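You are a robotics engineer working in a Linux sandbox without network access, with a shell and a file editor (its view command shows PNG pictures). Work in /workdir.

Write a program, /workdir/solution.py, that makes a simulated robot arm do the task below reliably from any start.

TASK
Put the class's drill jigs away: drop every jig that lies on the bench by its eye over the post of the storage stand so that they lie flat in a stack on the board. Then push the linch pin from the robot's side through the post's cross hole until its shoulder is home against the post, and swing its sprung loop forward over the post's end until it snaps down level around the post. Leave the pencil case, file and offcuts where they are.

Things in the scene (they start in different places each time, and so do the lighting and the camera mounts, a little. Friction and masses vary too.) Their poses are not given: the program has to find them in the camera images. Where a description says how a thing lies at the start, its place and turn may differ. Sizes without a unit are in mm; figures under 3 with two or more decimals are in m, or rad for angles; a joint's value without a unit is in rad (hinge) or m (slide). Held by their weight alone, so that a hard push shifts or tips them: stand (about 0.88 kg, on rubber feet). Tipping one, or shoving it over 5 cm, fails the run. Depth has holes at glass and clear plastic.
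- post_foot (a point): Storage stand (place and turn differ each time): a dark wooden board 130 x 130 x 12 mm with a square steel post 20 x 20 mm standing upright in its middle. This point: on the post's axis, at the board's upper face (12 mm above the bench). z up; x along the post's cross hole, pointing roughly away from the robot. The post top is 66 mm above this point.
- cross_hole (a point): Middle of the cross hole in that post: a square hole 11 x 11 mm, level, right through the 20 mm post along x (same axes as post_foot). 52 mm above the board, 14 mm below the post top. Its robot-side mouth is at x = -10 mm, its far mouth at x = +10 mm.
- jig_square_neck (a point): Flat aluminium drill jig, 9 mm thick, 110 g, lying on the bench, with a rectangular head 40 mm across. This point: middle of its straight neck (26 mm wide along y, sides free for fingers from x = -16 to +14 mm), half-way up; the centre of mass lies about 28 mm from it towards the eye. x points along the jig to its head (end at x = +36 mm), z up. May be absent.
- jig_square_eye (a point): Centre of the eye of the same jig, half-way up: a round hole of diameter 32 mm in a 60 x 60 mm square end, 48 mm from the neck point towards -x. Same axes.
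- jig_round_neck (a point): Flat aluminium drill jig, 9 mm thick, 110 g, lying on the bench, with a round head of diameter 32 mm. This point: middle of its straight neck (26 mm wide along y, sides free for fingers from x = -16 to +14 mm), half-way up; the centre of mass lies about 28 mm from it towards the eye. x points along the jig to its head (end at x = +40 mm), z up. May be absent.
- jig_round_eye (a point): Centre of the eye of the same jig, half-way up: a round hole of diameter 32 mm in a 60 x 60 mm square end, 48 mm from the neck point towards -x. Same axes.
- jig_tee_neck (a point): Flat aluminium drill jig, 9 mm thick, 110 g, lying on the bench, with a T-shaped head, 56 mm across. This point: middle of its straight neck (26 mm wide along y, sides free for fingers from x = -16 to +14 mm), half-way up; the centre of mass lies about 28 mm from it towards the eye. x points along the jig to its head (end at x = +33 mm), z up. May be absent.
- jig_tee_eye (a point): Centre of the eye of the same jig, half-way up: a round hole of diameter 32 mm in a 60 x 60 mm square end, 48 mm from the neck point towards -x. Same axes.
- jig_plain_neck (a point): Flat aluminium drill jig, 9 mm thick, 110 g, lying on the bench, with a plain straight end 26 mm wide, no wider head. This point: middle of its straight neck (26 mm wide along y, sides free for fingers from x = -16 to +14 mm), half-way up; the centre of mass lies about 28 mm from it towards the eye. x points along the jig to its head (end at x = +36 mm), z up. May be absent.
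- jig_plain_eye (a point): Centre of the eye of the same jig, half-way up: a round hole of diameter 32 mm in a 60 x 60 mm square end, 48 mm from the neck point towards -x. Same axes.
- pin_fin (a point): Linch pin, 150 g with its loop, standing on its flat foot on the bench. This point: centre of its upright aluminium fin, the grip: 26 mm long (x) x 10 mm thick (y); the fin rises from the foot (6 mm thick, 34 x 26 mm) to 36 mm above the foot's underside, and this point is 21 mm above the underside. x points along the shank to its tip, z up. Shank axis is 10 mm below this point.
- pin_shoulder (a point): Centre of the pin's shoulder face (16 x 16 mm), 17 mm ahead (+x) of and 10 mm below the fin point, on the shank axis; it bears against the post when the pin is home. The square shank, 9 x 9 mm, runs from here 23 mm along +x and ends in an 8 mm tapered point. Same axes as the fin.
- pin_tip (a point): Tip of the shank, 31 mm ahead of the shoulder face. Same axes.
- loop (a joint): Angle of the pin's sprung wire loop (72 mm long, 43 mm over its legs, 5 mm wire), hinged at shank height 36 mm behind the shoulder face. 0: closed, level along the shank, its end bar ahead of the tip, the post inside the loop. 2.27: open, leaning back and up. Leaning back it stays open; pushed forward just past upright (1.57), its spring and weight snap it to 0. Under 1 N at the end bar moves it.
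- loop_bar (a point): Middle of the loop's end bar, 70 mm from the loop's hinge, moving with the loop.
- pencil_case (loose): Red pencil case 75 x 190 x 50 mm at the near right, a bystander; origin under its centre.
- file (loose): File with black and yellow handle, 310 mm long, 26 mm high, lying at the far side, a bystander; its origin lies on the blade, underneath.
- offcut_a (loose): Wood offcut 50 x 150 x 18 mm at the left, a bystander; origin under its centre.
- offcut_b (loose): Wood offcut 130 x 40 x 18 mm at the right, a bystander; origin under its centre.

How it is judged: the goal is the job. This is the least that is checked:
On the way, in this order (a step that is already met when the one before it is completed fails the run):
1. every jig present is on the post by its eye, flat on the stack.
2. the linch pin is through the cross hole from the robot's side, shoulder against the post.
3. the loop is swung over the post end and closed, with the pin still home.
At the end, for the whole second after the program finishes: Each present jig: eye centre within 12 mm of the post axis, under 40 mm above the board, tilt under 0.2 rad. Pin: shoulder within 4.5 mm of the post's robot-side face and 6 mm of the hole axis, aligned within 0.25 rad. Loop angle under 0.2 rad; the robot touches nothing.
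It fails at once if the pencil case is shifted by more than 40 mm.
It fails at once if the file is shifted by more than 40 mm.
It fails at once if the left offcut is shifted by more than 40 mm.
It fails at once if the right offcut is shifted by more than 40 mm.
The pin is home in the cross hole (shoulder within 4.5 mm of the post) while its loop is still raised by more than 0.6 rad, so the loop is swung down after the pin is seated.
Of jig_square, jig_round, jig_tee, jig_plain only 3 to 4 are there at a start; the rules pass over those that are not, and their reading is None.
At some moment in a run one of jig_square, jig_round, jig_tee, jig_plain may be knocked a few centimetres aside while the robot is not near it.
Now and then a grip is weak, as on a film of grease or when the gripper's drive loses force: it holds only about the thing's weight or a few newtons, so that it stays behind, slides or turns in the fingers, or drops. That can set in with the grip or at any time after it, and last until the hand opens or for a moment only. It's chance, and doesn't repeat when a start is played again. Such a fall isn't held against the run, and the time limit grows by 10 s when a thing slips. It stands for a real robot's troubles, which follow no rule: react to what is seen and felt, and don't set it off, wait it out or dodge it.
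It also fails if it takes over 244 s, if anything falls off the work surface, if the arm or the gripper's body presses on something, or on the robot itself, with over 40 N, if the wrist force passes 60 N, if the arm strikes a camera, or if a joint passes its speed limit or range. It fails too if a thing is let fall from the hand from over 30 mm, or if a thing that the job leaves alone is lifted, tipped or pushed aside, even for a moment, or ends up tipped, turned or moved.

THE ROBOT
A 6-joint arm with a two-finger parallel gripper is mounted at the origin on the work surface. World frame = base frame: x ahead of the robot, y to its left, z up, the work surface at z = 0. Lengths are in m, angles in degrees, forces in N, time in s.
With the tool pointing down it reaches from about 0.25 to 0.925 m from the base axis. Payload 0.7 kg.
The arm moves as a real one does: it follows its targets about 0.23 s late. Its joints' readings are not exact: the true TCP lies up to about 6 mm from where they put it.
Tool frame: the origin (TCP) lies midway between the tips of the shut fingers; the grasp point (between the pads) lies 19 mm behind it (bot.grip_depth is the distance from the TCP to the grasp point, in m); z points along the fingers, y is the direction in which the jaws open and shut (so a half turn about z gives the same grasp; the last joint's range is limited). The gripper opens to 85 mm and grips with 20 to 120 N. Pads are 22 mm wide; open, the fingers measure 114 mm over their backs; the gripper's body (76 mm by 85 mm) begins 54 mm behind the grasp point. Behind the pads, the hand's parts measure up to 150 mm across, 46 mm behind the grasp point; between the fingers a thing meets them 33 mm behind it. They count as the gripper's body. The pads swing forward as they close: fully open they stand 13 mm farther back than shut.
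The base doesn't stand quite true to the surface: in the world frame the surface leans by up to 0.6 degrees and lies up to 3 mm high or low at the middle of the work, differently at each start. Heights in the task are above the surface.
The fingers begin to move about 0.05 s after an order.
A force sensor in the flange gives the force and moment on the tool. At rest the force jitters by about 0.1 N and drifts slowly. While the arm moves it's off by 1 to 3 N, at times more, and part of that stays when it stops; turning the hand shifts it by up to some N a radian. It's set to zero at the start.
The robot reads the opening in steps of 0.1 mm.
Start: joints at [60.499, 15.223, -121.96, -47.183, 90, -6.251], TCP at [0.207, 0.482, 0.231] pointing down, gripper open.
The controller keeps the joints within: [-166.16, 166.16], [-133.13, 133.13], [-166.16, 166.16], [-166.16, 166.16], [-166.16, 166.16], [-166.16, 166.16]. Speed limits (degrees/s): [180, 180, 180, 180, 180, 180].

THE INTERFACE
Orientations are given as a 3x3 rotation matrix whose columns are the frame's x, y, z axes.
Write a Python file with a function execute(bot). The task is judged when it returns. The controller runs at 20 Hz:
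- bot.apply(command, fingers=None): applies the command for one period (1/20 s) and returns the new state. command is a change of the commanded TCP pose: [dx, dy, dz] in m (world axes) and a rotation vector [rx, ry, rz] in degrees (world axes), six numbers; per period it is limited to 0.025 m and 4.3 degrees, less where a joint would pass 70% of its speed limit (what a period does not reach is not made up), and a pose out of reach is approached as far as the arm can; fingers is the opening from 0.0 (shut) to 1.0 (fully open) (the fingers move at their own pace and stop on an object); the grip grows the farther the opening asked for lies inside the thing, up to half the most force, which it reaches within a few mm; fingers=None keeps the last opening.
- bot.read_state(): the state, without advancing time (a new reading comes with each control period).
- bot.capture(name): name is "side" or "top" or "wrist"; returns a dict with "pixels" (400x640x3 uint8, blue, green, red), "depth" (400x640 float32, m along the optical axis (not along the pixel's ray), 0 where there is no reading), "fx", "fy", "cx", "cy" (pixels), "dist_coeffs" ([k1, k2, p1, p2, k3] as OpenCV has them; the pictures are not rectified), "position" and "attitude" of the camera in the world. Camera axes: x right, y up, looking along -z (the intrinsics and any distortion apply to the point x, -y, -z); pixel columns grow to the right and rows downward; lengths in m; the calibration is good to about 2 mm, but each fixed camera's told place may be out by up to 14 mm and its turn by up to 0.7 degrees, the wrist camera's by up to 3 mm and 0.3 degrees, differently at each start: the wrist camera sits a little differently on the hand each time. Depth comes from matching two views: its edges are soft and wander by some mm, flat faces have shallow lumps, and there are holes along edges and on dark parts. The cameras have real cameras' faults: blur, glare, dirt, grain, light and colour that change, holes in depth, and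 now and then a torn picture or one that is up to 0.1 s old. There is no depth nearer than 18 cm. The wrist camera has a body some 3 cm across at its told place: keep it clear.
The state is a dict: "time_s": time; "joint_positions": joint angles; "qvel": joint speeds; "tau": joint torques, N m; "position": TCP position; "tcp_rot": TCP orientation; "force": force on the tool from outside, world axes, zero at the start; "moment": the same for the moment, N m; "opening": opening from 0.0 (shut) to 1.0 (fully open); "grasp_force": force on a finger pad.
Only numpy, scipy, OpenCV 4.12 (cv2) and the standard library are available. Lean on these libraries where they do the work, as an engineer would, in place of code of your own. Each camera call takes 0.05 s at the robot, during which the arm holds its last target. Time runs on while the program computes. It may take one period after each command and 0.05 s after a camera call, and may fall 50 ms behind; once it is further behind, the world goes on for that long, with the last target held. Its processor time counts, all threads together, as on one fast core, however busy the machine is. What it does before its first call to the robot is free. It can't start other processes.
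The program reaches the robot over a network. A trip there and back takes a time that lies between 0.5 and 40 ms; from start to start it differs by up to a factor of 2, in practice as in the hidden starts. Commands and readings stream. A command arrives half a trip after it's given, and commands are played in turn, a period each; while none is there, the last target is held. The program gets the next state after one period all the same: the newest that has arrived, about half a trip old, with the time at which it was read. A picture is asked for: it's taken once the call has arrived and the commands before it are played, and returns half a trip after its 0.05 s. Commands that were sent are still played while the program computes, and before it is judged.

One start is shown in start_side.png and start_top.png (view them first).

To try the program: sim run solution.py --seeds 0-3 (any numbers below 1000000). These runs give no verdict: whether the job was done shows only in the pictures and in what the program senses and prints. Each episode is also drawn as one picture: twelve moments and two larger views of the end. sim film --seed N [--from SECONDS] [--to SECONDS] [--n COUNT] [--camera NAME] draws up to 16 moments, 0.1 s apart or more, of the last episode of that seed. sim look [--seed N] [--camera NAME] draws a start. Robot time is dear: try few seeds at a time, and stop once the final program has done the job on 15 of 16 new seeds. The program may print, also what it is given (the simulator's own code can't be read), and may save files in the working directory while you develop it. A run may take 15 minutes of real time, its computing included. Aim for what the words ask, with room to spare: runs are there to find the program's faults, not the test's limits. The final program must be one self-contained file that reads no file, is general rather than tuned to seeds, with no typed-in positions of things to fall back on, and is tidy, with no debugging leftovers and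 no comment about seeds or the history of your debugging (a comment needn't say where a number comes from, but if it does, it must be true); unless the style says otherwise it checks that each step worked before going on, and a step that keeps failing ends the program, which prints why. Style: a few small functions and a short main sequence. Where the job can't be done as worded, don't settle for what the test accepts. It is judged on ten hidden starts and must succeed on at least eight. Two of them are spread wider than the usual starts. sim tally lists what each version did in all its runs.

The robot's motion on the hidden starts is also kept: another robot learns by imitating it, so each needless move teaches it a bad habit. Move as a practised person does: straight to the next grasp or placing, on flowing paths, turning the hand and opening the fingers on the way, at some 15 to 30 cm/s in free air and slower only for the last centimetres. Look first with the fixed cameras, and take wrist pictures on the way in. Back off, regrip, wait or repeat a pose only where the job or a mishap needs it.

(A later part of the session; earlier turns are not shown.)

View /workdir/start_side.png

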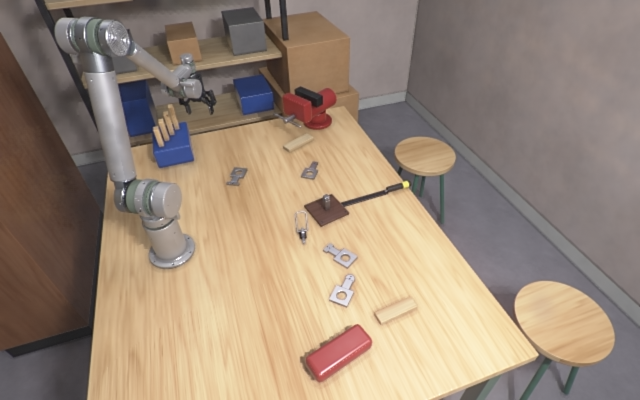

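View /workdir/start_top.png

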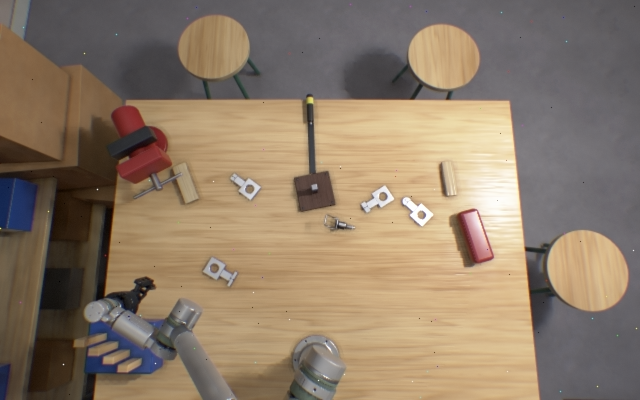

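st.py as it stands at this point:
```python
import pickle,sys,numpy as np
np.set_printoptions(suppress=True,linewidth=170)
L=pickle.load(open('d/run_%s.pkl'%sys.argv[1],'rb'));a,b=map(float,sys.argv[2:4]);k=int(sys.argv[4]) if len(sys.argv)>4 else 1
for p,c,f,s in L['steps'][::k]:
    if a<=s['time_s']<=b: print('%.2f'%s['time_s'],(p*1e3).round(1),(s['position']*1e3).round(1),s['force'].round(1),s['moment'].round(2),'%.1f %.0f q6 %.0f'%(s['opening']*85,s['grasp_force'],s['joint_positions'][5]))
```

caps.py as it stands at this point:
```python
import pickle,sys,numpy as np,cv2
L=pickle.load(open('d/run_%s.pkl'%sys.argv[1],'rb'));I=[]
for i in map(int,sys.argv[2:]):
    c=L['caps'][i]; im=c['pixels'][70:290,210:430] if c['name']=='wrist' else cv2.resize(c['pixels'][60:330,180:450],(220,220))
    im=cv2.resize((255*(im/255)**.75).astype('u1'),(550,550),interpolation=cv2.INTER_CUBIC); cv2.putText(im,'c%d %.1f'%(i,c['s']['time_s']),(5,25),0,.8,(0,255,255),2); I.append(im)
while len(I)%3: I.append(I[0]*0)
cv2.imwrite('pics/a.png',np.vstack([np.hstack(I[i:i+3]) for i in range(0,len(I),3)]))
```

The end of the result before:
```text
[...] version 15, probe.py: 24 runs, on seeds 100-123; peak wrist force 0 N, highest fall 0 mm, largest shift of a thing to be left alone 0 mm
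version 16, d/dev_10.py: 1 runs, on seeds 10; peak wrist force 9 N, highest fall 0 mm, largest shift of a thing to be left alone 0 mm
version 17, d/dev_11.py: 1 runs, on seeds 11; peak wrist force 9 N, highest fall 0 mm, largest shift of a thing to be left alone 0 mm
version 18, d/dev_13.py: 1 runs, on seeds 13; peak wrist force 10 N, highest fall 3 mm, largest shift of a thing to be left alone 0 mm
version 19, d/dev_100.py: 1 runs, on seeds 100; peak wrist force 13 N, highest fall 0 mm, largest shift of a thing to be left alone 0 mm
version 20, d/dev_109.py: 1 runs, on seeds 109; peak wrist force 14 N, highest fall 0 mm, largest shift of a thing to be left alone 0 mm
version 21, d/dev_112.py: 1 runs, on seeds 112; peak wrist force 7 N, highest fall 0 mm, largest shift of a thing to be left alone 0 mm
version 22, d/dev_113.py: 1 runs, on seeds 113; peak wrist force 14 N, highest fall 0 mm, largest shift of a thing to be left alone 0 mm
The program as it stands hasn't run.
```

```bash
cd /workdir && sed -n 343,690p solution.py
```

```bash
cd /workdir && python3 st.py 113 33.2 35.6; python3 st.py 113 44.6 46.6;  python3 st.py 113 47.2 49.1; tail -30 d/out_113.txt; python3 caps.py 113 14 19 20 23; cat caps.py
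```

```text
    best = 1 + (peak * slope[:, 1:-1] / (1 + (steps[1:-1] / reach) ** 2)).argmax(1)
    a, b, c = (slope[np.arange(len(model)), best + i] for i in (-1, 0, 1))
    shift = steps[best] + 0.25 * np.clip((c - a) / np.maximum(2 * b - a - c, 1e-6), -1, 1)
    return pixels + shift[:, None] * normal, normal, b * peak.any(1)


def fit_outline(view, guess, slack, model, face=None, hidden=None, images=None, reaches=(8, 4, 2)):
    """Refine a pose on the picture's edges and the depth of one face. Also gives the share of edge that agrees."""
    frame, images = guess, images or (view.light, 0.5 * view.metal)
    for reach in reaches:
        pixels, normal, strength = find_edges(view, images, frame, model, reach)
        seen = ~behind_hand(pixels)
        if hidden:
            seen &= ~hidden(placed(frame, model[:, :3]))
        weight = np.minimum(strength / 0.08, 1) * seen
        surface = np.zeros((0, 3)) if face is None else view.points(view.project(placed(frame, face)))

        def errors(m):
            across = ((view.project(placed(m, model[:, :3])) - pixels) * normal).sum(1)
            above = within(m, surface)[:, 2] - (0 if face is None else face[0, 2])
            return np.r_[weight * across * 2.5 / reach, above / (1.5 * MM)]

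        frame = solve(guess, slack, errors, frame)
    agrees = (abs(errors(frame)[:len(model)]) < 1.3 * weight) & (weight > 0.4)
    return frame, agrees.sum() / max(seen.sum(), 0.4 * len(model))


def fit_pin(points, guess, slack, angle):
    """Refine the pin's pose and its loop's angle on depth points."""
    def distance(m, points):
        local = within(m, points)
        return pin_distance(local, loop_angle(local, angle))

    pin = guess
    for band in (4 * MM, 2 * MM, 1.2 * MM):
        close = points[distance(pin, points) < 3 * band]
        pin = solve(guess, slack, lambda m: distance(m, close) / band, pin)
    return pin, loop_angle(within(pin, points), angle)


def loop_angle(points, about):
    """The loop's angle, within half a radian of a guess, from points in the pin's frame."""
    x, y, z = within(loop_frame(about), points).T
    turn = np.arctan2(z - WIRE_RADIUS * np.cos(about), x)
    wire = (abs(turn) < 0.5) & (abs(abs(y) - 19 * MM) < 6 * MM) & (abs(np.hypot(x, z) - 48 * MM) < 24 * MM)
    return about + (np.median(turn[wire]) if wire.any() else 0)


def coverage(points, frame, shape):
    """The share of a shape that has depth points on it."""
    return np.mean(cKDTree(points).query(placed(frame, shape))[0] < 4 * MM)


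def thinned(points, count):
    return points[::len(points) // count + 1]


def planes(points):
    """Frames on the largest planes among some points."""
    for _ in range(5):
        if len(points) < 50:
            return
        trials = []
        for patch in cKDTree(points).query(thinned(points, 60), 25)[1]:
            centre = points[patch].mean(0)
            normal = np.linalg.svd(points[patch] - centre)[2][2]
            normal *= np.sign(normal[2])
            trials.append(pose(*centre, 0, -np.arcsin(normal[1]), np.arcsin(normal[0])))
        plane = max(trials, key=lambda m: np.sum(abs(within(m, points)[:, 2]) < 1.5 * MM))
        on_plane = abs(within(plane, points)[:, 2]) < 2.5 * MM
        yield plane @ pose(*np.median(within(plane, points[on_plane]), 0))
        points = points[~on_plane]


def jig_guesses(view, bench):
    """Rough jig poses: first flat on the bench, by colour, then propped up on something, by depth."""
    image = np.where(behind_hand(PIXELS), np.median(view.metal[:230:8, ::8]), view.metal)
    found = match_jigs(view, image, bench, (0.08, 0.08), 2.5 * MM, 0.55)
    yield from sorted(found[:3], key=lambda m: apart(m @ pose(JIG_MIDDLE), bench))
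    points = view.cloud(bench, 0.12, 2)
    for plane in planes(placed(bench, thinned(points[points[:, 2] > 4 * MM], 1500))):
        if tilt(plane) < 40 * DEG:
            image = (abs(view.heights(plane)) < 3 * MM).astype(np.float32)
            yield from match_jigs(view, image, plane @ pose(z=-JIG_THICK), (0.06, 0.06), 2.5 * MM, 0.5)[:1]


def see_jig(view, near, site):
    """A jig near a pose that is not yet in the stack, or None."""
    bench = find_bench(view, near @ pose(JIG_MIDDLE))
    for guess in jig_guesses(view, bench):
        jig, share = fit_outline(view, guess, (5, 5, 5, 5, 5, 5), JIG_EDGES, JIG_FACE)
        eye = within(site.stand, placed(jig, (EYE_X, 0, 0)))
        if share > 0.65 and (norm(eye[:2]) > 30 * MM or eye[2] > (site.count - 0.5) * JIG_THICK):
            return level(jig, bench) if lies_on(jig, bench) else jig
    return None


def see_held_jig(view, held):
    """The jig in the fingers, unless it has slipped far from where it was gripped."""
    fits = []
    for yaw, pitch in ((0, 0), (7, 0), (-7, 0), (0, 8)):
        guess = view.hand @ held @ pose(yaw=yaw * DEG, pitch=pitch * DEG)
        fits.append(fit_outline(view, guess, (3, 3, 1.5, 4, 1, 3), JIG_EDGES))
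        if fits[-1][1] > 0.85:
            break
    jig, share = max(fits, key=lambda fit: fit[1])
    return jig if share > 0.6 and tilt(inv(view.hand) @ jig) < 12 * DEG else None


def see_stand(view, near, hidden=None):
    """The stand near a pose, or None. Its outline is taken from depth first, as shadows mislead in the picture."""
    bench = level(near, find_bench(view, near))
    relief = np.clip(view.heights(bench) / BOARD_THICK, 0, 1) - 0.5
    guesses = match_board(view, np.nan_to_num(relief), bench, (0.05, 0.05), 2.5 * MM)[:1]
    for guess in guesses + [raised(bench, BOARD_THICK)]:
        rough, _ = fit_outline(view, guess, (4, 4, 0.5, 4, 0.03, 0.03), BOARD_EDGES, BOARD_FACE, hidden,
                               [0.2 * relief], (8, 3))
        stand, share = fit_outline(view, rough, (1, 1, 0.5, 1, 0.03, 0.03), STAND_EDGES, BOARD_FACE, hidden,
                                   reaches=(3, 2))
        if share > 0.5:
            return stand
    return None


def see_pin(view, near, site):
    """The pin near a pose, about upright and with its loop open, or None."""
    bench = find_bench(view, near)
    points = view.cloud(bench, 0.11, 1)
    points = thinned(off_stand(placed(bench, points[points[:, 2] > 14 * MM]), site), 400)
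    if len(points) < 100:
        return None
    shape, fins = thinned(pin_top(LOOP_OPEN), 30), thinned(points, 50)
    turns = [bench @ pose(yaw=yaw) for yaw in np.arange(0, 360, 15) * DEG]
    spokes = np.array([(shape - UP * PIN.height) @ m[:3, :3].T for m in turns])
    gaps = cKDTree(points).query(fins[:, None, None] + spokes, distance_upper_bound=15 * MM)[0]
    gaps = np.minimum(gaps, 15 * MM).sum(-1)
    for i, j in np.transpose(np.unravel_index(gaps.argsort(None)[:6], gaps.shape)):
        guess = pose(*fins[i] - bench[:3, 3]) @ turns[j] @ pose(z=-PIN.height)
        pin, angle = fit_pin(points, guess, (10, 10, 10, 15, 10, 10), LOOP_OPEN)
        if coverage(points, pin, pin_top(angle)) > 0.6 and tilt(pin) < 40 * DEG:
            return level(pin, bench) if lies_on(pin, bench) else pin
    return None


def off_stand(points, site):
    """The points that are on neither the post nor the stack."""
    x, y, z = within(site.stand @ pose(yaw=site.turn) @ pose(-EYE_X), points).T
    post = (np.maximum(abs(x - EYE_X), abs(y)) < POST_HALF + 3 * MM) & (z < POST_TOP + 4 * MM)
    stack = (on_jig(x, y, 6 * MM) | (np.hypot(x - EYE_X, y) < 20 * MM)) & (z < site.count * JIG_THICK + 3 * MM)
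    return points[~post & ~stack]


def covered_by(view, jig):
    """A test for the world points that a held jig hides from the wrist camera."""
    lens = within(jig, view.camera[:3, 3])

    def hidden(points):
        rays = within(jig, points) - lens
        crossings = (lens + rays * (z - lens[2]) / rays[:, 2:] for z in (0, JIG_THICK))
        return np.any([on_jig(p[:, 0], p[:, 1], 2 * MM) for p in crossings], 0)
    return hidden


def stack_is_flat(view, stand, count):
    """Whether the post has level metal all round it at the height of so many jigs."""
    bench = level(stand, find_bench(view, stand))
    points = view.cloud(bench, 36 * MM, 2)
    points = points[np.hypot(points[:, 0], points[:, 1]) > 17 * MM]
    flat = points[abs(points[:, 2] - BOARD_THICK - count * JIG_THICK) < 2.5 * MM]
    sectors = np.histogram(np.arctan2(flat[:, 1], flat[:, 0]), 12, (-np.pi, np.pi))[0]
    return np.sum(sectors > 8) >= 9


def is_home(pin, stand):
    x, y, z = within(stand @ PIN_HOME, placed(pin, (SHOULDER_X, 0, SHANK_Z))) - (SHOULDER_X, 0, SHANK_Z)
    return abs(x) < 3.2 * MM and np.hypot(y, z) < 5 * MM


def loop_is_shut(view, site):
    """Whether the pin shows at home with its loop lying level round the post."""
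    stand = see_stand(view, site.stand)
    if stand is None:
        return False
    site.stand = stand
    points = thinned(off_stand(placed(stand, view.cloud(stand, 60 * MM, 1)), site), 3000)
    points = thinned(points[within(stand, points)[:, 2] > HOLE_Z - 8 * MM], 400)
    if len(points) < 50:
        return False
    pin, angle = fit_pin(points, stand @ PIN_HOME, (4, 2, 2, 3, 3, 3), 0.0)
    return is_home(pin, stand) and angle < 0.15 and coverage(points, pin, loop_top(angle)) > 0.6


# ---------------------------------------------------------------- moving

class Arm:
    """Streams smoothed straight moves, so that one move flows into the next until settle() is called."""

    BLEND = np.hanning(11)[1:-1] / np.hanning(11).sum()
    LEAD = 0.08 / PERIOD        # takes up part of the arm's lag

    def __init__(self, bot):
        self.bot, self.state, self.fingers = bot, bot.read_state(), None
        self.pads_y = 0.0       # where the wrist camera sees the middle between the pads, in the hand's frame
        self.forces = deque([self.state["force"]], 4)
        self.sent = self.reachable(self.hand)
        self.restart(self.sent)
        self.mount = inv(self.hand) @ View(bot.capture("wrist")).camera

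    @property
    def hand(self):
        m = np.eye(4)
        m[:3] = np.c_[self.state["tcp_rot"] * (1, -1, -1), self.state["position"]]
        return m

    @property
    def aim(self):
        return pose(*self.path[-1])

    @property
    def opening(self):
        return self.state["opening"] * FULL_OPENING

    @staticmethod
    def reachable(m):
        """A pose's six numbers, with the yaw held to the last joint's range."""
        goal = numbers(m)
        base = np.arctan2(goal[1], goal[0]) - np.arcsin(ARM_OFFSET / np.hypot(*goal[:2]))
        goal[3] = base + np.clip((goal[3] - base + np.pi) % (2 * np.pi) - np.pi, -WRIST_RANGE, WRIST_RANGE)
        return goal

    def restart(self, point):
        self.path, self.smooth = deque([point] * len(self.BLEND), len(self.BLEND)), point

    def step(self, point):
        self.path.append(point)
        before, self.smooth = self.smooth, self.BLEND @ np.array(self.path)
        change = self.smooth + self.LEAD * (self.smooth - before) - self.sent
        change /= max(1, norm(change[:3]) / 0.024, norm(change[3:]) / (4.2 * DEG))
        turn = cv2.Rodrigues(pose(*self.sent + change)[:3, :3] @ pose(*self.sent)[:3, :3].T)[0].ravel()
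        self.state = self.bot.apply(np.r_[change[:3], turn / DEG], self.fingers)
        self.sent = self.sent + change
        self.forces.append(self.state["force"])

    def move(self, goal, speed, until=None):
        """Head straight for a pose. Returns False if until() came true on the way."""
        start = self.path[-1]
        way = self.reachable(goal) - start
        count = int(np.ceil(max(norm(way[:3]) / speed, norm(way[3:]) / TURN_RATE) / PERIOD - 1e-6))
        for i in range(count):
            self.step(start + way * (i + 1) / count)
            if until and until():
                return False
        return True

    def rise(self, z, until=None):
        return self.move(raised(self.aim, max(z - self.aim[2, 3], 0)), BRISK, until)

    def settle(self, speed, until=None):
        """Let the arm arrive and slow to a speed. Returns False if until() came true first."""
        for _ in range(30):
            before = self.hand
            self.step(self.path[-1])
            if until and until():
                return False
            arrived = np.allclose(self.path[2], self.path[-1])
            if arrived and np.abs((self.hand - before) * (0.05, 0.05, 0.05, 1)).max() < speed * PERIOD:
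                break
        return True

    def halt(self):
        """Take the target back to where the hand is."""
        self.restart(np.r_[self.state["position"], self.smooth[3:]])
        self.step(self.path[-1])

    def guarded(self, legs, speed, stop):
        """Follow (pose, speed) legs and settle to a speed, but halt as soon as stop() comes true."""
        if not (all(self.move(*leg, stop) for leg in legs) and self.settle(speed, stop)):
            self.halt()

    def feels(self, axis, limit):
        """A test for a force along an axis, counted from now because the sensor drifts."""
        start = self.state["force"]
        return lambda: (self.state["force"] - start) @ axis > limit

    def jolted(self):
        return norm(self.forces[-1] - self.forces[0]) > 8

    def holds(self, kind):
        return kind.width - 6 * MM < self.opening < kind.width + 8 * MM

    def holds_firmly(self, kind):
        return self.holds(kind) and self.state["grasp_force"] > 25

    def open(self, width):
        self.fingers = width / FULL_OPENING

    def grip(self):
        self.open(0)
        for i in range(30):
            before = self.opening
            self.step(self.path[-1])
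            if i > 3 and abs(self.opening - before) < 0.15 * MM:
                break

    def release(self, kind):
        self.open(kind.opening)
        for _ in range(12):
            self.step(self.path[-1])
            if self.opening > kind.width + 5 * MM:
                break

    def look(self):
        view = View(self.bot.capture("wrist"))
        view.hand = view.camera @ inv(self.mount)
        return view


# ---------------------------------------------------------------- handling

def observe(arm, see, pictures=3):
    """What see(view) makes of a wrist picture, with further pictures in case one is spoilt; None if nothing."""
    for _ in range(pictures):
        with suppress(Failure):
            found = see(arm.look())
            if found is not None and found is not False:
                return found
    return None


def viewpoint(thing, kind):
    x, y, z, yaw, _, _ = numbers(thing)
    return pose(x, y, max(z, 0) + TRAVEL_Z, yaw) @ pose(-kind.standoff)


def locate(arm, near, kind, see):
    """Travel to a thing, opening the fingers on the way, and return its exact pose or None."""
    for _ in range(3):
        arm.open(kind.opening)
        arm.rise(TRAVEL_Z)
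        arm.move(viewpoint(near, kind), FAST)
        arm.settle(0.03)
        found = observe(arm, lambda view: see(view, near))
        if found is None:
            return None
        near, rest = found, Arm.reachable(viewpoint(found, kind)) - arm.path[-1]
        if norm(rest[:2]) < 55 * MM and abs(rest[3]) < 30 * DEG:
            break
    return near
```

```text
33.20 [488.2  70.5  75.2] [488.2  72.5  76.7] [ 1.6 -2.5 -1.3] [-0.03 -0.02  0.08] 8.9 59 q6 -4
33.25 [488.2  70.5  75.2] [488.2  72.1  76.4] [ 1.1 -2.6 -1.6] [-0.   -0.01  0.06] 8.9 59 q6 -4
33.30 [488.2  70.5  75.2] [488.2  71.9  76.2] [ 1.2 -2.2 -1.8] [ 0.   -0.01  0.05] 8.9 59 q6 -4
33.41 [488.2  70.5  75.1] [488.2  71.5  75.9] [ 1.1 -2.  -1.1] [-0.02 -0.01  0.07] 8.9 59 q6 -4
33.46 [488.4  70.4  74.8] [488.2  71.4  75.9] [ 1.2 -2.1 -0.9] [-0.02 -0.03  0.07] 8.9 59 q6 -4
33.51 [488.8  70.3  74.2] [488.3  71.2  75.8] [ 1.1 -2.1 -1.1] [-0.02 -0.01  0.05] 8.9 59 q6 -4
33.56 [489.4  70.   73.2] [488.3  71.1  75.7] [ 1.2 -2.  -1.2] [-0.02 -0.01  0.06] 8.9 59 q6 -4
33.61 [490.2  69.7  71.8] [488.4  70.9  75.5] [ 1.1 -2.1 -1.3] [-0.01 -0.04  0.06] 8.9 59 q6 -4
33.66 [491.2  69.3  70.2] [488.5  70.8  75. ] [ 1.5 -2.2 -1.1] [-0.02 -0.01  0.09] 8.9 59 q6 -4
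33.71 [492.2  68.9  68.6] [488.6  70.6  74.2] [ 0.7 -1.6 -0.8] [-0.03 -0.02  0.03] 8.9 59 q6 -4
33.76 [493.3  68.6  67.3] [488.9  70.3  73.1] [ 0.4 -2.1 -1. ] [-0.01  0.    0.04] 8.9 59 q6 -4
33.81 [494.3  68.5  66.4] [489.6  70.   71.9] [ 1.1 -2.5 -1.4] [ 0.01 -0.    0.07] 8.9 59 q6 -4
33.86 [495.5  68.4  65.9] [490.6  69.7  70.8] [ 1.2 -1.9 -1. ] [-0.02 -0.02  0.06] 8.9 59 q6 -4
33.91 [496.6  68.5  65.8] [491.6  69.4  69.5] [ 1.  -2.1 -1. ] [-0.01 -0.    0.07] 8.9 59 q6 -4
33.96 [497.9  68.6  65.9] [492.6  69.2  68.4] [ 0.9 -2.6 -1.5] [-0.01 -0.02  0.07] 8.9 59 q6 -4
34.01 [499.1  68.8  66. ] [493.6  69.   67.5] [ 1.  -2.5 -1.3] [-0.03 -0.01  0.05] 8.9 59 q6 -4
34.06 [500.4  69.   66.1] [494.8  68.9  67. ] [ 0.6 -2.5 -1. ] [-0.04 -0.    0.05] 8.9 59 q6 -4
34.11 [501.6  69.1  66.2] [496.3  68.9  66.9] [ 1.  -2.2 -1.6] [-0.02 -0.01  0.05] 8.9 59 q6 -4
34.16 [502.8  69.2  66.1] [498.   68.9  67.1] [ 0.8 -1.7 -1.3] [-0.02 -0.01  0.07] 8.9 59 q6 -4
34.21 [504.   69.3  66.1] [499.4  69.   67.3] [ 0.9 -2.  -1.2] [-0.   -0.02  0.06] 8.9 59 q6 -4
34.26 [505.2  69.4  66.1] [500.5  69.   67.2] [ 0.8 -2.3 -1.4] [-0.   -0.    0.05] 8.9 59 q6 -4
34.31 [506.4  69.6  66.1] [501.6  69.   67.1] [ 1.2 -2.2 -1.6] [ 0.   -0.03  0.07] 8.9 59 q6 -4
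34.36 [507.6  69.7  66.1] [502.7  69.   67. ] [ 1.4 -2.2 -1.8] [ 0.01 -0.02  0.06] 8.9 59 q6 -4
34.41 [508.9  69.8  66.1] [503.9  69.1  66.9] [ 1.2 -2.5 -1.4] [ 0.01 -0.01  0.07] 8.9 59 q6 -4
34.46 [510.2  69.9  66. ] [505.   69.1  66.9] [ 1.4 -2.5 -1.6] [ 0.01 -0.01  0.06] 8.9 59 q6 -4
34.51 [511.8  70.1  66. ] [506.2  69.1  66.8] [ 0.9 -2.6 -1.5] [ 0.   -0.02  0.05] 8.9 59 q6 -4
34.56 [513.5  70.2  66. ] [507.4  69.2  66.7] [ 1.1 -2.4 -1.6] [ 0.01 -0.01  0.05] 8.9 59 q6 -4
34.61 [515.5  70.4  66. ] [508.7  69.2  66.7] [ 0.6 -2.1 -1.3] [0.04 0.01 0.03] 8.9 59 q6 -4
34.66 [517.5  70.6  65.9] [509.9  69.3  66.6] [ 0.  -0.5 -1.2] [0.31 0.18 0.1 ] 8.9 59 q6 -4
34.71 [519.6  70.8  65.9] [511.1  69.4  66.3] [-1.7  1.6 -1.5] [0.75 0.46 0.17] 8.9 59 q6 -4
34.76 [521.6  71.   65.9] [512.   69.3  65.9] [-5.1 -0.2 -0.4] [0.44 1.08 0.13] 8.9 59 q6 -4
34.81 [512.   69.3  65.9] [513.2  69.3  65.5] [-5.1 -1.6 -0.2] [0.16 1.18 0.09] 8.9 59 q6 -4
34.86 [511.9  69.3  65.9] [514.9  69.4  65.5] [-4.  -2.7 -0.4] [-0.01  0.96  0.05] 8.9 59 q6 -4
34.91 [511.3  69.3  65.9] [515.6  69.4  65.5] [-2.6 -2.3 -1.5] [0.07 0.66 0.06] 8.9 59 q6 -4
34.96 [510.2  69.2  65.9] [515.6  69.4  65.5] [-2.9 -2.4 -1.3] [0.07 0.75 0.06] 8.9 59 q6 -4
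35.01 [508.3  69.1  65.9] [515.6  69.4  65.7] [-2.  -1.8 -2.2] [0.11 0.62 0.09] 8.9 59 q6 -4
35.06 [505.8  69.   66. ] [515.2  69.4  65.9] [ 0.2 -1.7 -1.7] [0.15 0.09 0.06] 8.9 59 q6 -4
35.11 [502.9  68.8  66.1] [514.4  69.3  65.9] [ 1.7 -2.3 -1.4] [ 0.04 -0.06  0.07] 8.9 59 q6 -4
35.16 [499.9  68.6  66.1] [512.4  69.3  65.4] [ 1.4 -2.3 -1.5] [ 0.   -0.05  0.05] 8.9 59 q6 -4
35.21 [496.9  68.4  66.2] [509.7  69.2  64.7] [ 1.6 -2.2 -1.4] [ 0.01 -0.04  0.09] 8.9 59 q6 -4
35.26 [494.1  68.2  66.2] [506.9  69.1  64.5] [ 1.8 -2.5 -1.5] [ 0.   -0.02  0.08] 8.9 59 q6 -4
35.31 [491.5  68.   66.6] [504.1  69.1  64.7] [ 1.3 -2.1 -1.8] [ 0.03 -0.02  0.09] 8.9 59 q6 -4
35.36 [489.4  67.9  67.8] [501.4  69.   65.1] [ 0.9 -2.2 -1.8] [ 0.03 -0.02  0.09] 8.9 59 q6 -4
35.41 [487.8  67.8  70.1] [498.7  68.9  65.6] [ 1.  -2.5 -1.5] [ 0.03 -0.02  0.07] 8.9 59 q6 -4
35.46 [486.8  67.7  73.1] [496.   68.9  66.1] [ 1.3 -2.2 -1.4] [ 0.01 -0.01  0.11] 8.9 59 q6 -4
35.51 [486.4  67.7  76. ] [493.4  68.8  67. ] [ 1.3 -2.2 -1.7] [0.01 0.   0.08] 8.9 59 q6 -4
35.56 [486.4  67.7  78.3] [491.3  68.8  68.3] [ 1.1 -2.2 -2.1] [0.01 0.03 0.09] 8.9 59 q6 -4
44.67 [488.1  69.1  75.3] [488.1  70.   76.1] [ 1.4 -2.5 -1.8] [ 0.02 -0.    0.09] 8.7 59 q6 -4
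44.72 [488.4  69.   75.1] [488.1  69.9  76. ] [ 1.2 -2.4 -1.7] [ 0.02 -0.01  0.08] 8.7 59 q6 -4
44.77 [489.   69.   74.6] [488.2  69.7  76. ] [ 1.4 -2.4 -1.9] [ 0.02 -0.01  0.07] 8.7 59 q6 -4
44.82 [489.9  68.9  73.8] [488.2  69.6  75.9] [ 1.  -2.5 -1.9] [ 0.04 -0.01  0.07] 8.7 59 q6 -4
44.87 [491.2  68.7  72.7] [488.4  69.5  75.7] [ 0.9 -2.6 -1.9] [ 0.03 -0.02  0.08] 8.7 59 q6 -4
44.92 [492.6  68.6  71.5] [488.8  69.4  75.4] [ 1.1 -2.1 -1.9] [0.04 0.   0.07] 8.7 59 q6 -4
44.97 [494.1  68.4  70.2] [489.3  69.3  74.9] [ 1.  -2.3 -1.4] [ 0.01 -0.01  0.07] 8.7 59 q6 -4
45.02 [495.6  68.3  68.9] [490.   69.2  74.2] [ 0.5 -2.  -1.1] [-0.01  0.    0.03] 8.7 59 q6 -4
45.07 [497.   68.1  67.8] [491.   69.1  73.2] [ 1.  -2.4 -1.5] [-0.01 -0.02  0.07] 8.7 59 q6 -4
45.12 [498.3  68.   66.9] [492.   68.9  72. ] [ 0.7 -2.1 -1.5] [ 0.01 -0.02  0.05] 8.7 59 q6 -4
45.17 [499.6  68.   66.2] [493.2  68.8  70.8] [ 1.2 -1.6 -1.4] [ 0.   -0.02  0.06] 8.7 59 q6 -4
45.22 [500.8  68.1  65.9] [494.4  68.6  69.6] [ 0.7 -2.  -2. ] [ 0.01 -0.01  0.06] 8.7 59 q6 -4
45.27 [502.1  68.2  65.7] [495.6  68.5  68.5] [ 1.5 -1.9 -1.6] [-0.01 -0.01  0.08] 8.7 59 q6 -4
45.32 [503.3  68.3  65.8] [497.   68.4  67.6] [ 1.5 -2.  -1.6] [-0.01 -0.03  0.07] 8.7 59 q6 -4
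45.37 [504.4  68.4  65.9] [498.5  68.3  67.1] [ 1.6 -2.5 -1.7] [-0.01 -0.    0.08] 8.7 59 q6 -4
45.42 [505.6  68.6  66. ] [500.   68.4  66.9] [ 1.4 -2.7 -1. ] [-0.03 -0.01  0.08] 8.7 59 q6 -4
45.47 [506.8  68.7  66. ] [501.7  68.4  67. ] [ 1.  -2.4 -1.5] [-0.   -0.03  0.05] 8.7 59 q6 -4
45.52 [508.1  68.8  66. ] [503.4  68.4  67.2] [ 1.1 -2.5 -1.5] [ 0.02 -0.02  0.04] 8.7 59 q6 -4
45.57 [509.3  69.   66. ] [504.6  68.5  67.1] [ 1.2 -2.  -2.1] [ 0.04 -0.02  0.03] 8.7 59 q6 -4
45.62 [510.5  69.1  66. ] [505.6  68.5  67. ] [ 1.3 -2.4 -2.3] [ 0.04 -0.02  0.04] 8.7 59 q6 -4
45.67 [511.7  69.2  66. ] [506.8  68.5  66.9] [ 0.9 -2.3 -1.5] [-0.   -0.01  0.05] 8.7 59 q6 -4
45.72 [512.9  69.3  66. ] [507.9  68.6  66.8] [ 1.2 -2.4 -1.5] [ 0.01 -0.01  0.06] 8.7 59 q6 -4
45.77 [514.1  69.4  65.9] [509.1  68.6  66.8] [ 0.9 -2.3 -1.6] [ 0.02 -0.01  0.05] 8.7 59 q6 -4
45.82 [515.5  69.6  65.9] [510.2  68.6  66.7] [ 1.  -2.5 -1.7] [ 0.   -0.    0.05] 8.7 59 q6 -4
45.87 [517.   69.7  65.9] [511.4  68.6  66.7] [ 0.7 -2.4 -1.6] [-0.01  0.    0.03] 8.7 59 q6 -4
45.92 [518.8  69.9  65.9] [512.6  68.7  66.6] [ 0.6 -2.4 -1.2] [ 0.01 -0.02  0.03] 8.7 59 q6 -4
45.97 [520.7  70.1  65.8] [513.9  68.7  66.5] [ 0.9 -1.9 -1.7] [0.08 0.05 0.08] 8.7 59 q6 -4
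46.02 [522.8  70.3  65.8] [515.1  68.8  66.4] [-2.1 -0.5 -0.6] [0.37 0.61 0.11] 8.7 59 q6 -4
46.07 [524.8  70.5  65.8] [515.5  68.8  65.7] [-6.2 -1.  -0.3] [0.27 1.23 0.09] 8.7 59 q6 -4
46.12 [515.5  68.8  65.7] [516.5  68.8  65.3] [-6.1 -1.9  0.9] [0.07 1.28 0.06] 8.7 59 q6 -4
46.17 [515.3  68.8  65.7] [518.2  68.8  65.4] [-4.2 -2.4 -0.7] [-0.    0.95  0.02] 8.7 59 q6 -4
46.22 [514.8  68.7  65.7] [518.9  68.8  65.4] [-2.9 -2.  -1.2] [0.06 0.67 0.03] 8.7 59 q6 -4
46.27 [513.6  68.7  65.8] [518.9  68.8  65.4] [-3.4 -2.  -1.1] [0.07 0.77 0.05] 8.7 59 q6 -4
46.32 [511.6  68.5  65.8] [518.9  68.8  65.5] [-2.6 -2.  -2.5] [0.11 0.66 0.05] 8.7 59 q6 -4
46.37 [509.   68.4  65.9] [518.6  68.8  65.8] [ 0.1 -1.7 -1.7] [0.13 0.15 0.07] 8.7 59 q6 -4
46.42 [506.   68.2  65.9] [517.8  68.8  65.8] [ 1.2 -2.5 -1.7] [ 0.05 -0.04  0.06] 8.7 59 q6 -4
46.47 [502.8  68.   66. ] [515.8  68.7  65.3] [ 1.6 -2.8 -1.3] [ 0.   -0.05  0.08] 8.7 59 q6 -4
46.52 [499.8  67.8  66.1] [513.   68.7  64.5] [ 1.3 -2.1 -1.6] [ 0.02 -0.04  0.08] 8.7 59 q6 -4
46.57 [497.   67.6  66.4] [510.1  68.6  64.3] [ 1.6 -2.1 -1.7] [ 0.01 -0.    0.07] 8.7 59 q6 -4
47.27 [492.1  67.3  78.2] [492.5  68.2  79.1] [ 1.3 -2.4 -1.6] [ 0.01 -0.01  0.08] 8.7 59 q6 -5
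47.33 [492.4  67.3  78. ] [492.4  68.2  79. ] [ 1.1 -2.4 -1.7] [-0.   -0.02  0.06] 8.7 59 q6 -5
47.38 [493.1  67.3  77.5] [492.4  68.2  79. ] [ 1.2 -2.1 -1.8] [ 0.03 -0.02  0.07] 8.7 59 q6 -5
47.42 [494.1  67.4  76.8] [492.3  68.2  79. ] [ 1.5 -2.3 -1.5] [ 0.01 -0.03  0.06] 8.7 59 q6 -5
47.48 [495.4  67.4  75.9] [492.3  68.2  79. ] [ 1.4 -2.5 -1.7] [ 0.02 -0.02  0.1 ] 8.7 59 q6 -5
47.52 [496.9  67.5  74.7] [492.3  68.1  79. ] [ 1.2 -2.4 -1.5] [-0.01 -0.02  0.06] 8.7 59 q6 -5
47.58 [498.6  67.6  73.6] [492.3  67.9  79. ] [ 1.5 -2.6 -1.6] [ 0.01 -0.01  0.09] 8.7 59 q6 -5
47.62 [500.2  67.7  72.4] [492.4  67.8  78.6] [ 0.8 -2.3 -1.1] [-0.01  0.01  0.08] 8.7 59 q6 -5
47.67 [501.7  67.7  71.4] [493.4  67.7  78. ] [ 0.8 -2.6 -1.1] [-0.01  0.02  0.05] 8.7 59 q6 -5
47.73 [503.1  67.8  70.4] [495.1  67.7  77. ] [ 1.  -2.2 -1.2] [ 0.   -0.02  0.05] 8.7 59 q6 -5
47.77 [504.5  67.9  69.5] [497.   67.8  75.8] [ 0.9 -1.9 -1.5] [-0.   -0.02  0.06] 8.7 59 q6 -5
47.83 [505.9  68.   68.9] [498.7  67.8  74.5] [ 0.6 -1.9 -1.7] [ 0.01 -0.03  0.06] 8.7 59 q6 -5
47.88 [507.1  68.1  68.6] [500.3  67.8  73.2] [ 1.  -2.2 -1.8] [ 0.01 -0.01  0.07] 8.7 59 q6 -5
47.92 [508.4  68.2  68.5] [501.8  67.9  72. ] [ 1.4 -2.2 -1.5] [ 0.01 -0.01  0.07] 8.7 59 q6 -5
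47.98 [509.6  68.3  68.6] [503.3  67.9  71. ] [ 1.2 -2.2 -1.8] [-0.   -0.    0.04] 8.7 59 q6 -5
48.02 [510.7  68.5  68.7] [504.7  67.9  70.2] [ 1.3 -1.9 -1.6] [ 0.02 -0.    0.04] 8.7 59 q6 -5
48.08 [511.9  68.6  68.8] [506.1  68.   69.7] [ 1.2 -2.  -1.3] [-0.02 -0.01  0.05] 8.7 59 q6 -5
48.12 [513.1  68.7  68.8] [507.4  68.   69.5] [ 0.9 -1.9 -1.2] [-0.   -0.01  0.04] 8.7 59 q6 -5
48.17 [514.3  68.9  68.8] [508.8  68.   69.3] [ 0.8 -2.5 -1.5] [ 0.01 -0.02  0.04] 8.7 59 q6 -5
48.23 [515.5  69.   68.7] [510.1  68.1  69.3] [ 0.9 -2.7 -1.4] [ 0.01 -0.01  0.06] 8.7 59 q6 -5
48.27 [516.7  69.1  68.7] [511.4  68.1  69.3] [ 0.8 -2.6 -1.4] [-0.   -0.02  0.03] 8.7 59 q6 -5
48.33 [518.   69.2  68.7] [512.6  68.1  69.3] [ 1.2 -2.6 -1.2] [ 0.   -0.02  0.04] 8.7 59 q6 -5
48.38 [519.2  69.4  68.7] [513.9  68.2  69.3] [ 0.8 -2.3 -1.5] [ 0.02 -0.01  0.05] 8.7 59 q6 -5
48.42 [520.4  69.5  68.7] [515.   68.2  69.3] [ 0.8 -2.3 -1.6] [-0.01  0.04  0.07] 8.7 59 q6 -5
48.48 [521.8  69.6  68.7] [516.   68.2  69.1] [ 0.5 -2.1 -2.1] [-0.02  0.12  0.06] 8.7 59 q6 -5
48.52 [523.3  69.8  68.6] [517.1  68.2  68.9] [-0.3 -2.4 -2.4] [-0.01  0.21  0.04] 8.7 59 q6 -5
48.58 [525.1  70.   68.6] [518.1  68.4  68.7] [-0.6 -1.9 -2.9] [0.1  0.37 0.07] 8.7 58 q6 -5
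48.62 [527.   70.2  68.6] [518.9  68.5  68.4] [-5.5 -1.5 -0.6] [0.21 1.18 0.07] 8.7 59 q6 -5
48.67 [518.9  68.5  68.4] [519.8  68.5  68.2] [-5.3 -2.  -0.6] [0.07 1.15 0.08] 8.7 59 q6 -5
48.73 [518.8  68.5  68.4] [521.3  68.5  68.2] [-4.1 -2.1 -2.1] [-0.    0.89  0.05] 8.7 59 q6 -5
48.77 [518.2  68.4  68.4] [521.9  68.5  68.3] [-2.4 -2.  -2.1] [0.02 0.61 0.05] 8.7 59 q6 -5
48.83 [517.   68.4  68.4] [521.9  68.5  68.3] [-2.5 -1.7 -2.4] [0.03 0.67 0.05] 8.7 59 q6 -5
48.88 [515.1  68.2  68.5] [522.   68.5  68.4] [-3.  -1.9 -3.1] [0.05 0.8  0.06] 8.7 59 q6 -5
48.92 [512.5  68.1  68.6] [521.7  68.5  68.5] [ 0.  -1.6 -3.9] [0.09 0.23 0.07] 8.7 58 q6 -5
48.98 [509.4  67.9  68.7] [520.9  68.5  68.5] [ 0.9 -2.  -2.3] [-0.    0.05  0.05] 8.7 59 q6 -5
49.02 [506.3  67.7  68.8] [519.4  68.4  68.2] [ 1.4 -2.2 -1.2] [-0.01 -0.03  0.09] 8.7 59 q6 -5
49.08 [503.4  67.5  69. ] [516.9  68.4  67.6] [ 1.8 -2.3 -1.9] [-0.01 -0.03  0.1 ] 8.7 59 q6 -5
     77.45 c26 give_up_grip [400.0, 244.2, 0.0, 56.1, -0.0, 0.0] 65ms
     77.45 c26 insert_pin [400.0, 244.2, 0.0, 56.1, -0.0, 0.0] 105ms
     78.77 c27 fit_pin ([398.5, 246.1, 0.1, 56.1, -0.3, 1.3], 2.17) 47ms
     78.77 c27 coverage 0.91 1ms
     78.77 c27 see_pin [398.4, 246.1, -0.1, 56.1, -0.3, 0.4] 81ms
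     78.77 c27 is_home False 0ms
     80.62 c27 take [0.4, 1.5, -13.8, 0.0, -0.0, 0.0] 43ms
     82.83 c28 fit_outline ([584.0, 77.4, 10.5, 6.4, -0.2, 0.7], 0.24) 11ms
     82.83 c28 fit_outline ([582.9, 76.9, 10.2, 6.6, -0.2, 0.7], 0.68) 14ms
     82.83 c28 see_stand [582.9, 76.9, 10.2, 6.6, -0.2, 0.7] 49ms
     82.83 c28 fit_outline ([505.7, 69.2, 62.3, 6.6, -0.2, 0.6], 0.66) 12ms
     84.97 c28 push_pin 0.00 36ms
     85.53 c28 insert_pin [554.1, 73.6, 51.6, 6.6, -0.2, 0.7] 182ms
     86.28 c29 fit_outline ([583.9, 76.8, 10.5, 6.4, -0.2, 0.7], 0.84) 12ms
     86.28 c29 fit_outline ([583.7, 76.7, 10.4, 6.5, -0.2, 0.7], 0.83) 14ms
     86.28 c29 see_stand [583.7, 76.7, 10.4, 6.5, -0.2, 0.7] 48ms
     86.35 c29 fit_pin ([557.8, 72.8, 48.7, 5.0, -1.4, -5.1], 2.14) 54ms
     86.35 c29 coverage 0.75 1ms
     86.35 c29 see_pin [557.8, 72.8, 48.7, 5.0, -1.4, -5.1] 79ms
     86.35 c29 is_home True 0ms
     89.36 c30 fit_outline ([584.1, 76.4, 10.7, 6.5, -0.2, 0.7], 0.78) 12ms
     89.36 c30 fit_outline ([583.9, 76.5, 10.6, 6.4, -0.2, 0.7], 0.88) 14ms
     89.36 c30 see_stand [583.9, 76.5, 10.6, 6.4, -0.2, 0.7] 50ms
     89.42 c30 fit_pin ([557.6, 74.5, 49.0, 7.1, 0.9, -5.1], -0.00) 67ms
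     89.42 c30 is_home True 1ms
     89.42 c30 coverage 0.98 1ms
     89.42 c30 loop_is_shut True 121ms
    Done: 3 jigs stacked, pin home, loop shut.
seed 113 drawn, picture: /workdir/pics/film_51_113.png
1 run
import pickle,sys,numpy as np,cv2
L=pickle.load(open('d/run_%s.pkl'%sys.argv[1],'rb'));I=[]
for i in map(int,sys.argv[2:]):
    c=L['caps'][i]; im=c['pixels'][70:290,210:430] if c['name']=='wrist' else cv2.resize(c['pixels'][60:330,180:450],(220,220))
    im=cv2.resize((255*(im/255)**.75).astype('u1'),(550,550),interpolation=cv2.INTER_CUBIC); cv2.putText(im,'c%d %.1f'%(i,c['s']['time_s']),(5,25),0,.8,(0,255,255),2); I.append(im)
while len(I)%3: I.append(I[0]*0)
cv2.imwrite('pics/a.png',np.vstack([np.hstack(I[i:i+3]) for i in range(0,len(I),3)]))
```

View /workdir/pics/a.png

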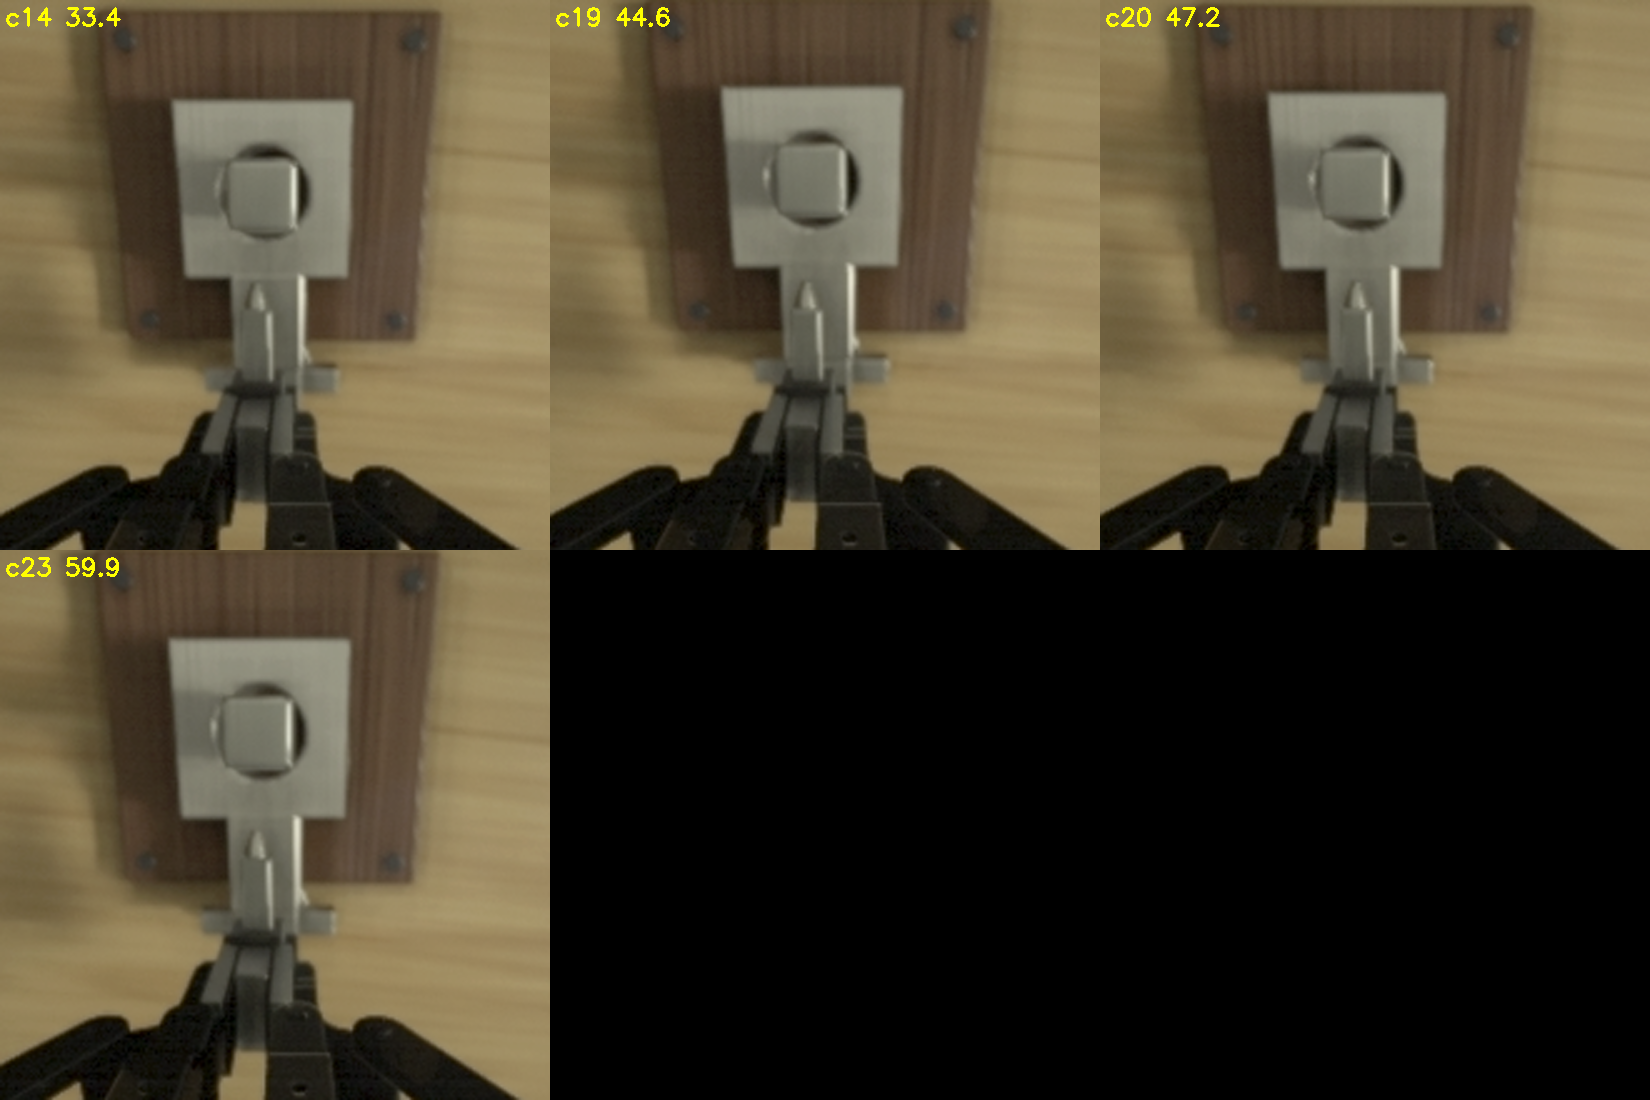

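```bash
cd /workdir && cat > t15.py <<'E'
exec(open('solution.py').read())
import pickle,sys
np.set_printoptions(suppress=True,linewidth=170)
for sd in sys.argv[1:]:
    L=pickle.load(open('d/run_%s.pkl'%sd,'rb'));S=L['steps'];T=np.array([s[3]['time_s'] for s in S]);F=np.array([s[3]['force'] for s in S])
    for name,t,ci,a,r in L['calls']:
        if name=='see_stand' and r is not None: st=r
        if name=='take' and r is not None: h0=r
        if name=='push_pin':
            held=a[2];o=[];k0=None
            for k in np.where((T>t-3)&(T<=t))[0]:
                s=S[k][3];m=np.eye(4);m[:3]=np.c_[s['tcp_rot']*(1,-1,-1),s['position']]
                p=within(st@PIN_HOME@pose(0,0,SHANK_Z),placed(m@held,(0,0,SHANK_Z)))*1e3
                q=within(st@pose(0,0,HOLE_Z),placed(m@held,(40*MM,0,SHANK_Z)))*1e3
                o.append(np.r_[p[0],q[1:],F[k]@st[:3,:3]])
            o=np.array(o);i=len(o)-1
            while i>0 and o[i,0]>-34:i-=1
            o=o[i:];o[:,3:]-=o[:2,3:].mean(0)
            at=lambda x:o[np.argmin(abs(o[:,0]-x))]
            j=(o[:,0]<-8)
            print(sd,'fit-grip',((held-h0)[:3,3]*1e3).round(1),'err@30',at(-30)[1:3].round(1),'@24',at(-24)[1:3].round(1),'@12',at(-12)[1:3].round(1),'Fmin',o[j,3:].min(0).round(1),'Fmax',o[j,3:].max(0).round(1),'gap %.1f'%(r*1e3))
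E
python3 t15.py 0 1 2 3 5 10 11 12 13 100 109 112 113; grep -n -B6 -A3 "badly" d/out_109.txt
```

```text
1 fit-grip [-1.3  3.5  0. ] err@30 [0.5 0.9] @24 [0.3 0.7] @12 [0.3 0.6] Fmin [-0.2 -0.6 -0.7] Fmax [0.6 0.3 0.4] gap -1.5
2 fit-grip [-2.7  2.   0. ] err@30 [-2.4  0.9] @24 [-1.1  0.7] @12 [0.1 0.6] Fmin [-2.3 -0.4 -0.6] Fmax [0.3 0.2 0.7] gap -1.3
3 fit-grip [-2.6  1.5  0. ] err@30 [-1.7  0.9] @24 [-0.4  0.7] @12 [0.2 0.6] Fmin [-0.4 -0.3 -0.9] Fmax [0.5 0.6 0.1] gap -0.7
3 fit-grip [0. 0. 0.] err@30 [-3.3 73.1] @24 [-3.9 60.9] @12 [-4.1 40.8] Fmin [-0.3 -0.6 -0.5] Fmax [0.8 0.4 0.6] gap 4.9
5 fit-grip [-0.5  0.8  0. ] err@30 [-0.3  0.9] @24 [-0.1  1.1] @12 [-0.1  1.1] Fmin [-10.   -0.4  -0.3] Fmax [ 0.1  0.2 10.6] gap 25.5
5 fit-grip [-3.3  0.8 -0. ] err@30 [0.2 0.6] @24 [0.2 0.6] @12 [0.2 0.3] Fmin [-0.7 -0.2 -1.5] Fmax [0.1 0.3 0.2] gap 3.5
10 fit-grip [-2.3 -0.2  0. ] err@30 [0.2 0.9] @24 [0.2 0.7] @12 [0.2 0.6] Fmin [-0.4 -0.  -0.6] Fmax [0.3 0.7 0.1] gap 1.9
11 fit-grip [-2.7 -0.3  0. ] err@30 [0.3 0.9] @24 [0.3 0.7] @12 [0.3 0.6] Fmin [-0.4 -0.3 -0.8] Fmax [0.6 0.6 0.1] gap 3.4
12 fit-grip [ 0.2 -0.3 -0. ] err@30 [-0.  1.] @24 [0.1 0.7] @12 [-0.1  0.6] Fmin [-0.6 -1.5 -0.9] Fmax [0.1 0.2 0.1] gap 1.8
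13 fit-grip [-4.7 -0.3 -0. ] err@30 [0.1 0.8] @24 [0.2 0.6] @12 [0.2 0.6] Fmin [-0.8 -0.4 -0.4] Fmax [0.4 0.3 0.5] gap 4.1
100 fit-grip [-1.6  0.2  0. ] err@30 [-1.7  0.8] @24 [-0.2  0.7] @12 [0.2 0.6] Fmin [-0.8 -0.2 -0.5] Fmax [0.1 0.8 0.4] gap 0.1
109 fit-grip [ 0.8 -0.6 -0. ] err@30 [-0.  1.] @24 [0.1 0.7] @12 [0.2 0.6] Fmin [-0.3 -0.5 -0.3] Fmax [0.5 0.3 0.7] gap -0.4
112 fit-grip [ 0.1 -0.3 -0. ] err@30 [0.5 1. ] @24 [0.4 0.7] @12 [0.3 0.6] Fmin [-0.4 -1.  -0.7] Fmax [0.4 0.1 0.2] gap -0.9
113 fit-grip [1.5 1.2 0. ] err@30 [-0.2  1. ] @24 [-0.6  0.7] @12 [-0.9 -0.6] Fmin [-5.9 -0.7 -0.5] Fmax [0.6 3.7 1. ] gap 19.4
113 fit-grip [ 0.1  0.9 -0. ] err@30 [-0.3  0.9] @24 [-0.7  0.7] @12 [-0.9 -0.7] Fmin [-7.3 -0.3 -0.5] Fmax [0.1 2.  2.6] gap 21.4
113 fit-grip [-2.2  1.3 -3. ] err@30 [-0.7  0.6] @24 [-1.  -0.6] @12 [-1.  -0.6] Fmin [-6.2 -0.1 -1.5] Fmax [0.3 1.8 0.8] gap 24.4
113 fit-grip [-0.5  0.9  3. ] err@30 [0.1 1. ] @24 [-0.5  0.9] @12 [-0.6  0.5] Fmin [-11.4  -0.4  -0.2] Fmax [ 0.1  0.7 10.5] gap 22.3
113 fit-grip [ 0.3  0.9 -0. ] err@30 [-0.5  0.9] @24 [-1.   0.7] @12 [-1.1 -0.4] Fmin [-6.4 -0.5 -0.2] Fmax [0.  2.2 1.2] gap 22.5
113 fit-grip [-2.8  1.3 -3. ] err@30 [-0.5  0.6] @24 [-1.1 -0.6] @12 [-1.1 -0.6] Fmin [-6.2 -0.5 -1.7] Fmax [0.1 0.5 0.7] gap 24.4
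113 fit-grip [-2.7  1.   3. ] err@30 [-0.5  0.9] @24 [-1.   0.6] @12 [-1.   0.6] Fmin [-11.5  -0.4  -0.6] Fmax [ 0.1  1.  11.2] gap 25.2
113 fit-grip [-2.7 -0.7  0. ] err@30 [-1.4  0.6] @24 [-0.9  0.6] @12 [0.2 0.6] Fmin [-0.6 -0.5 -0.8] Fmax [0.3 0.1 0.1] gap 2.5
2-  peaks (forces smoothed over 0.04 s; joint_speed as a share of its limit): {'wrist_N': 13.84, 'joint_speed': 0.47}
3-  printed:
4-      0.39 c2 survey ([576.0, -8.0, 12.0, 10.0, -0.0, 0.0], ([583.9, 263.2, 0.0, -50.0, -0.0, 0.0], [435.9, 316.8, 0.0, 50.0, -0.0, 0.0], [431.4, -324.3, 0.0, 10.0, -0.0, 0.0]), [413.3, -237.8, 0.0, -100.0, -0.0, 0.0]) 450ms
5-      2.10 c3 fit_outline ([443.3, 339.1, -4.0, 54.2, -0.7, 0.4], 0.97) 15ms
6-      2.10 c3 see_jig [443.3, 339.1, -4.0, 54.2, -1.0, 0.1] 31ms
7-      3.65 c3 take [2.1, 0.0, -3.2, 0.0, -0.0, 0.0] 35ms
8:    The jig is badly held: laying it down.
9-     11.55 c3 give_up_grip [442.4, 337.6, 0.0, 54.2, -0.0, 0.0] 119ms
10-     11.55 c3 thread_jig [442.4, 337.6, 0.0, 54.2, -0.0, 0.0] 175ms
11-     12.76 c4 fit_outline ([445.2, 339.6, -4.0, 54.0, -0.7, 0.1], 0.97) 19ms
```

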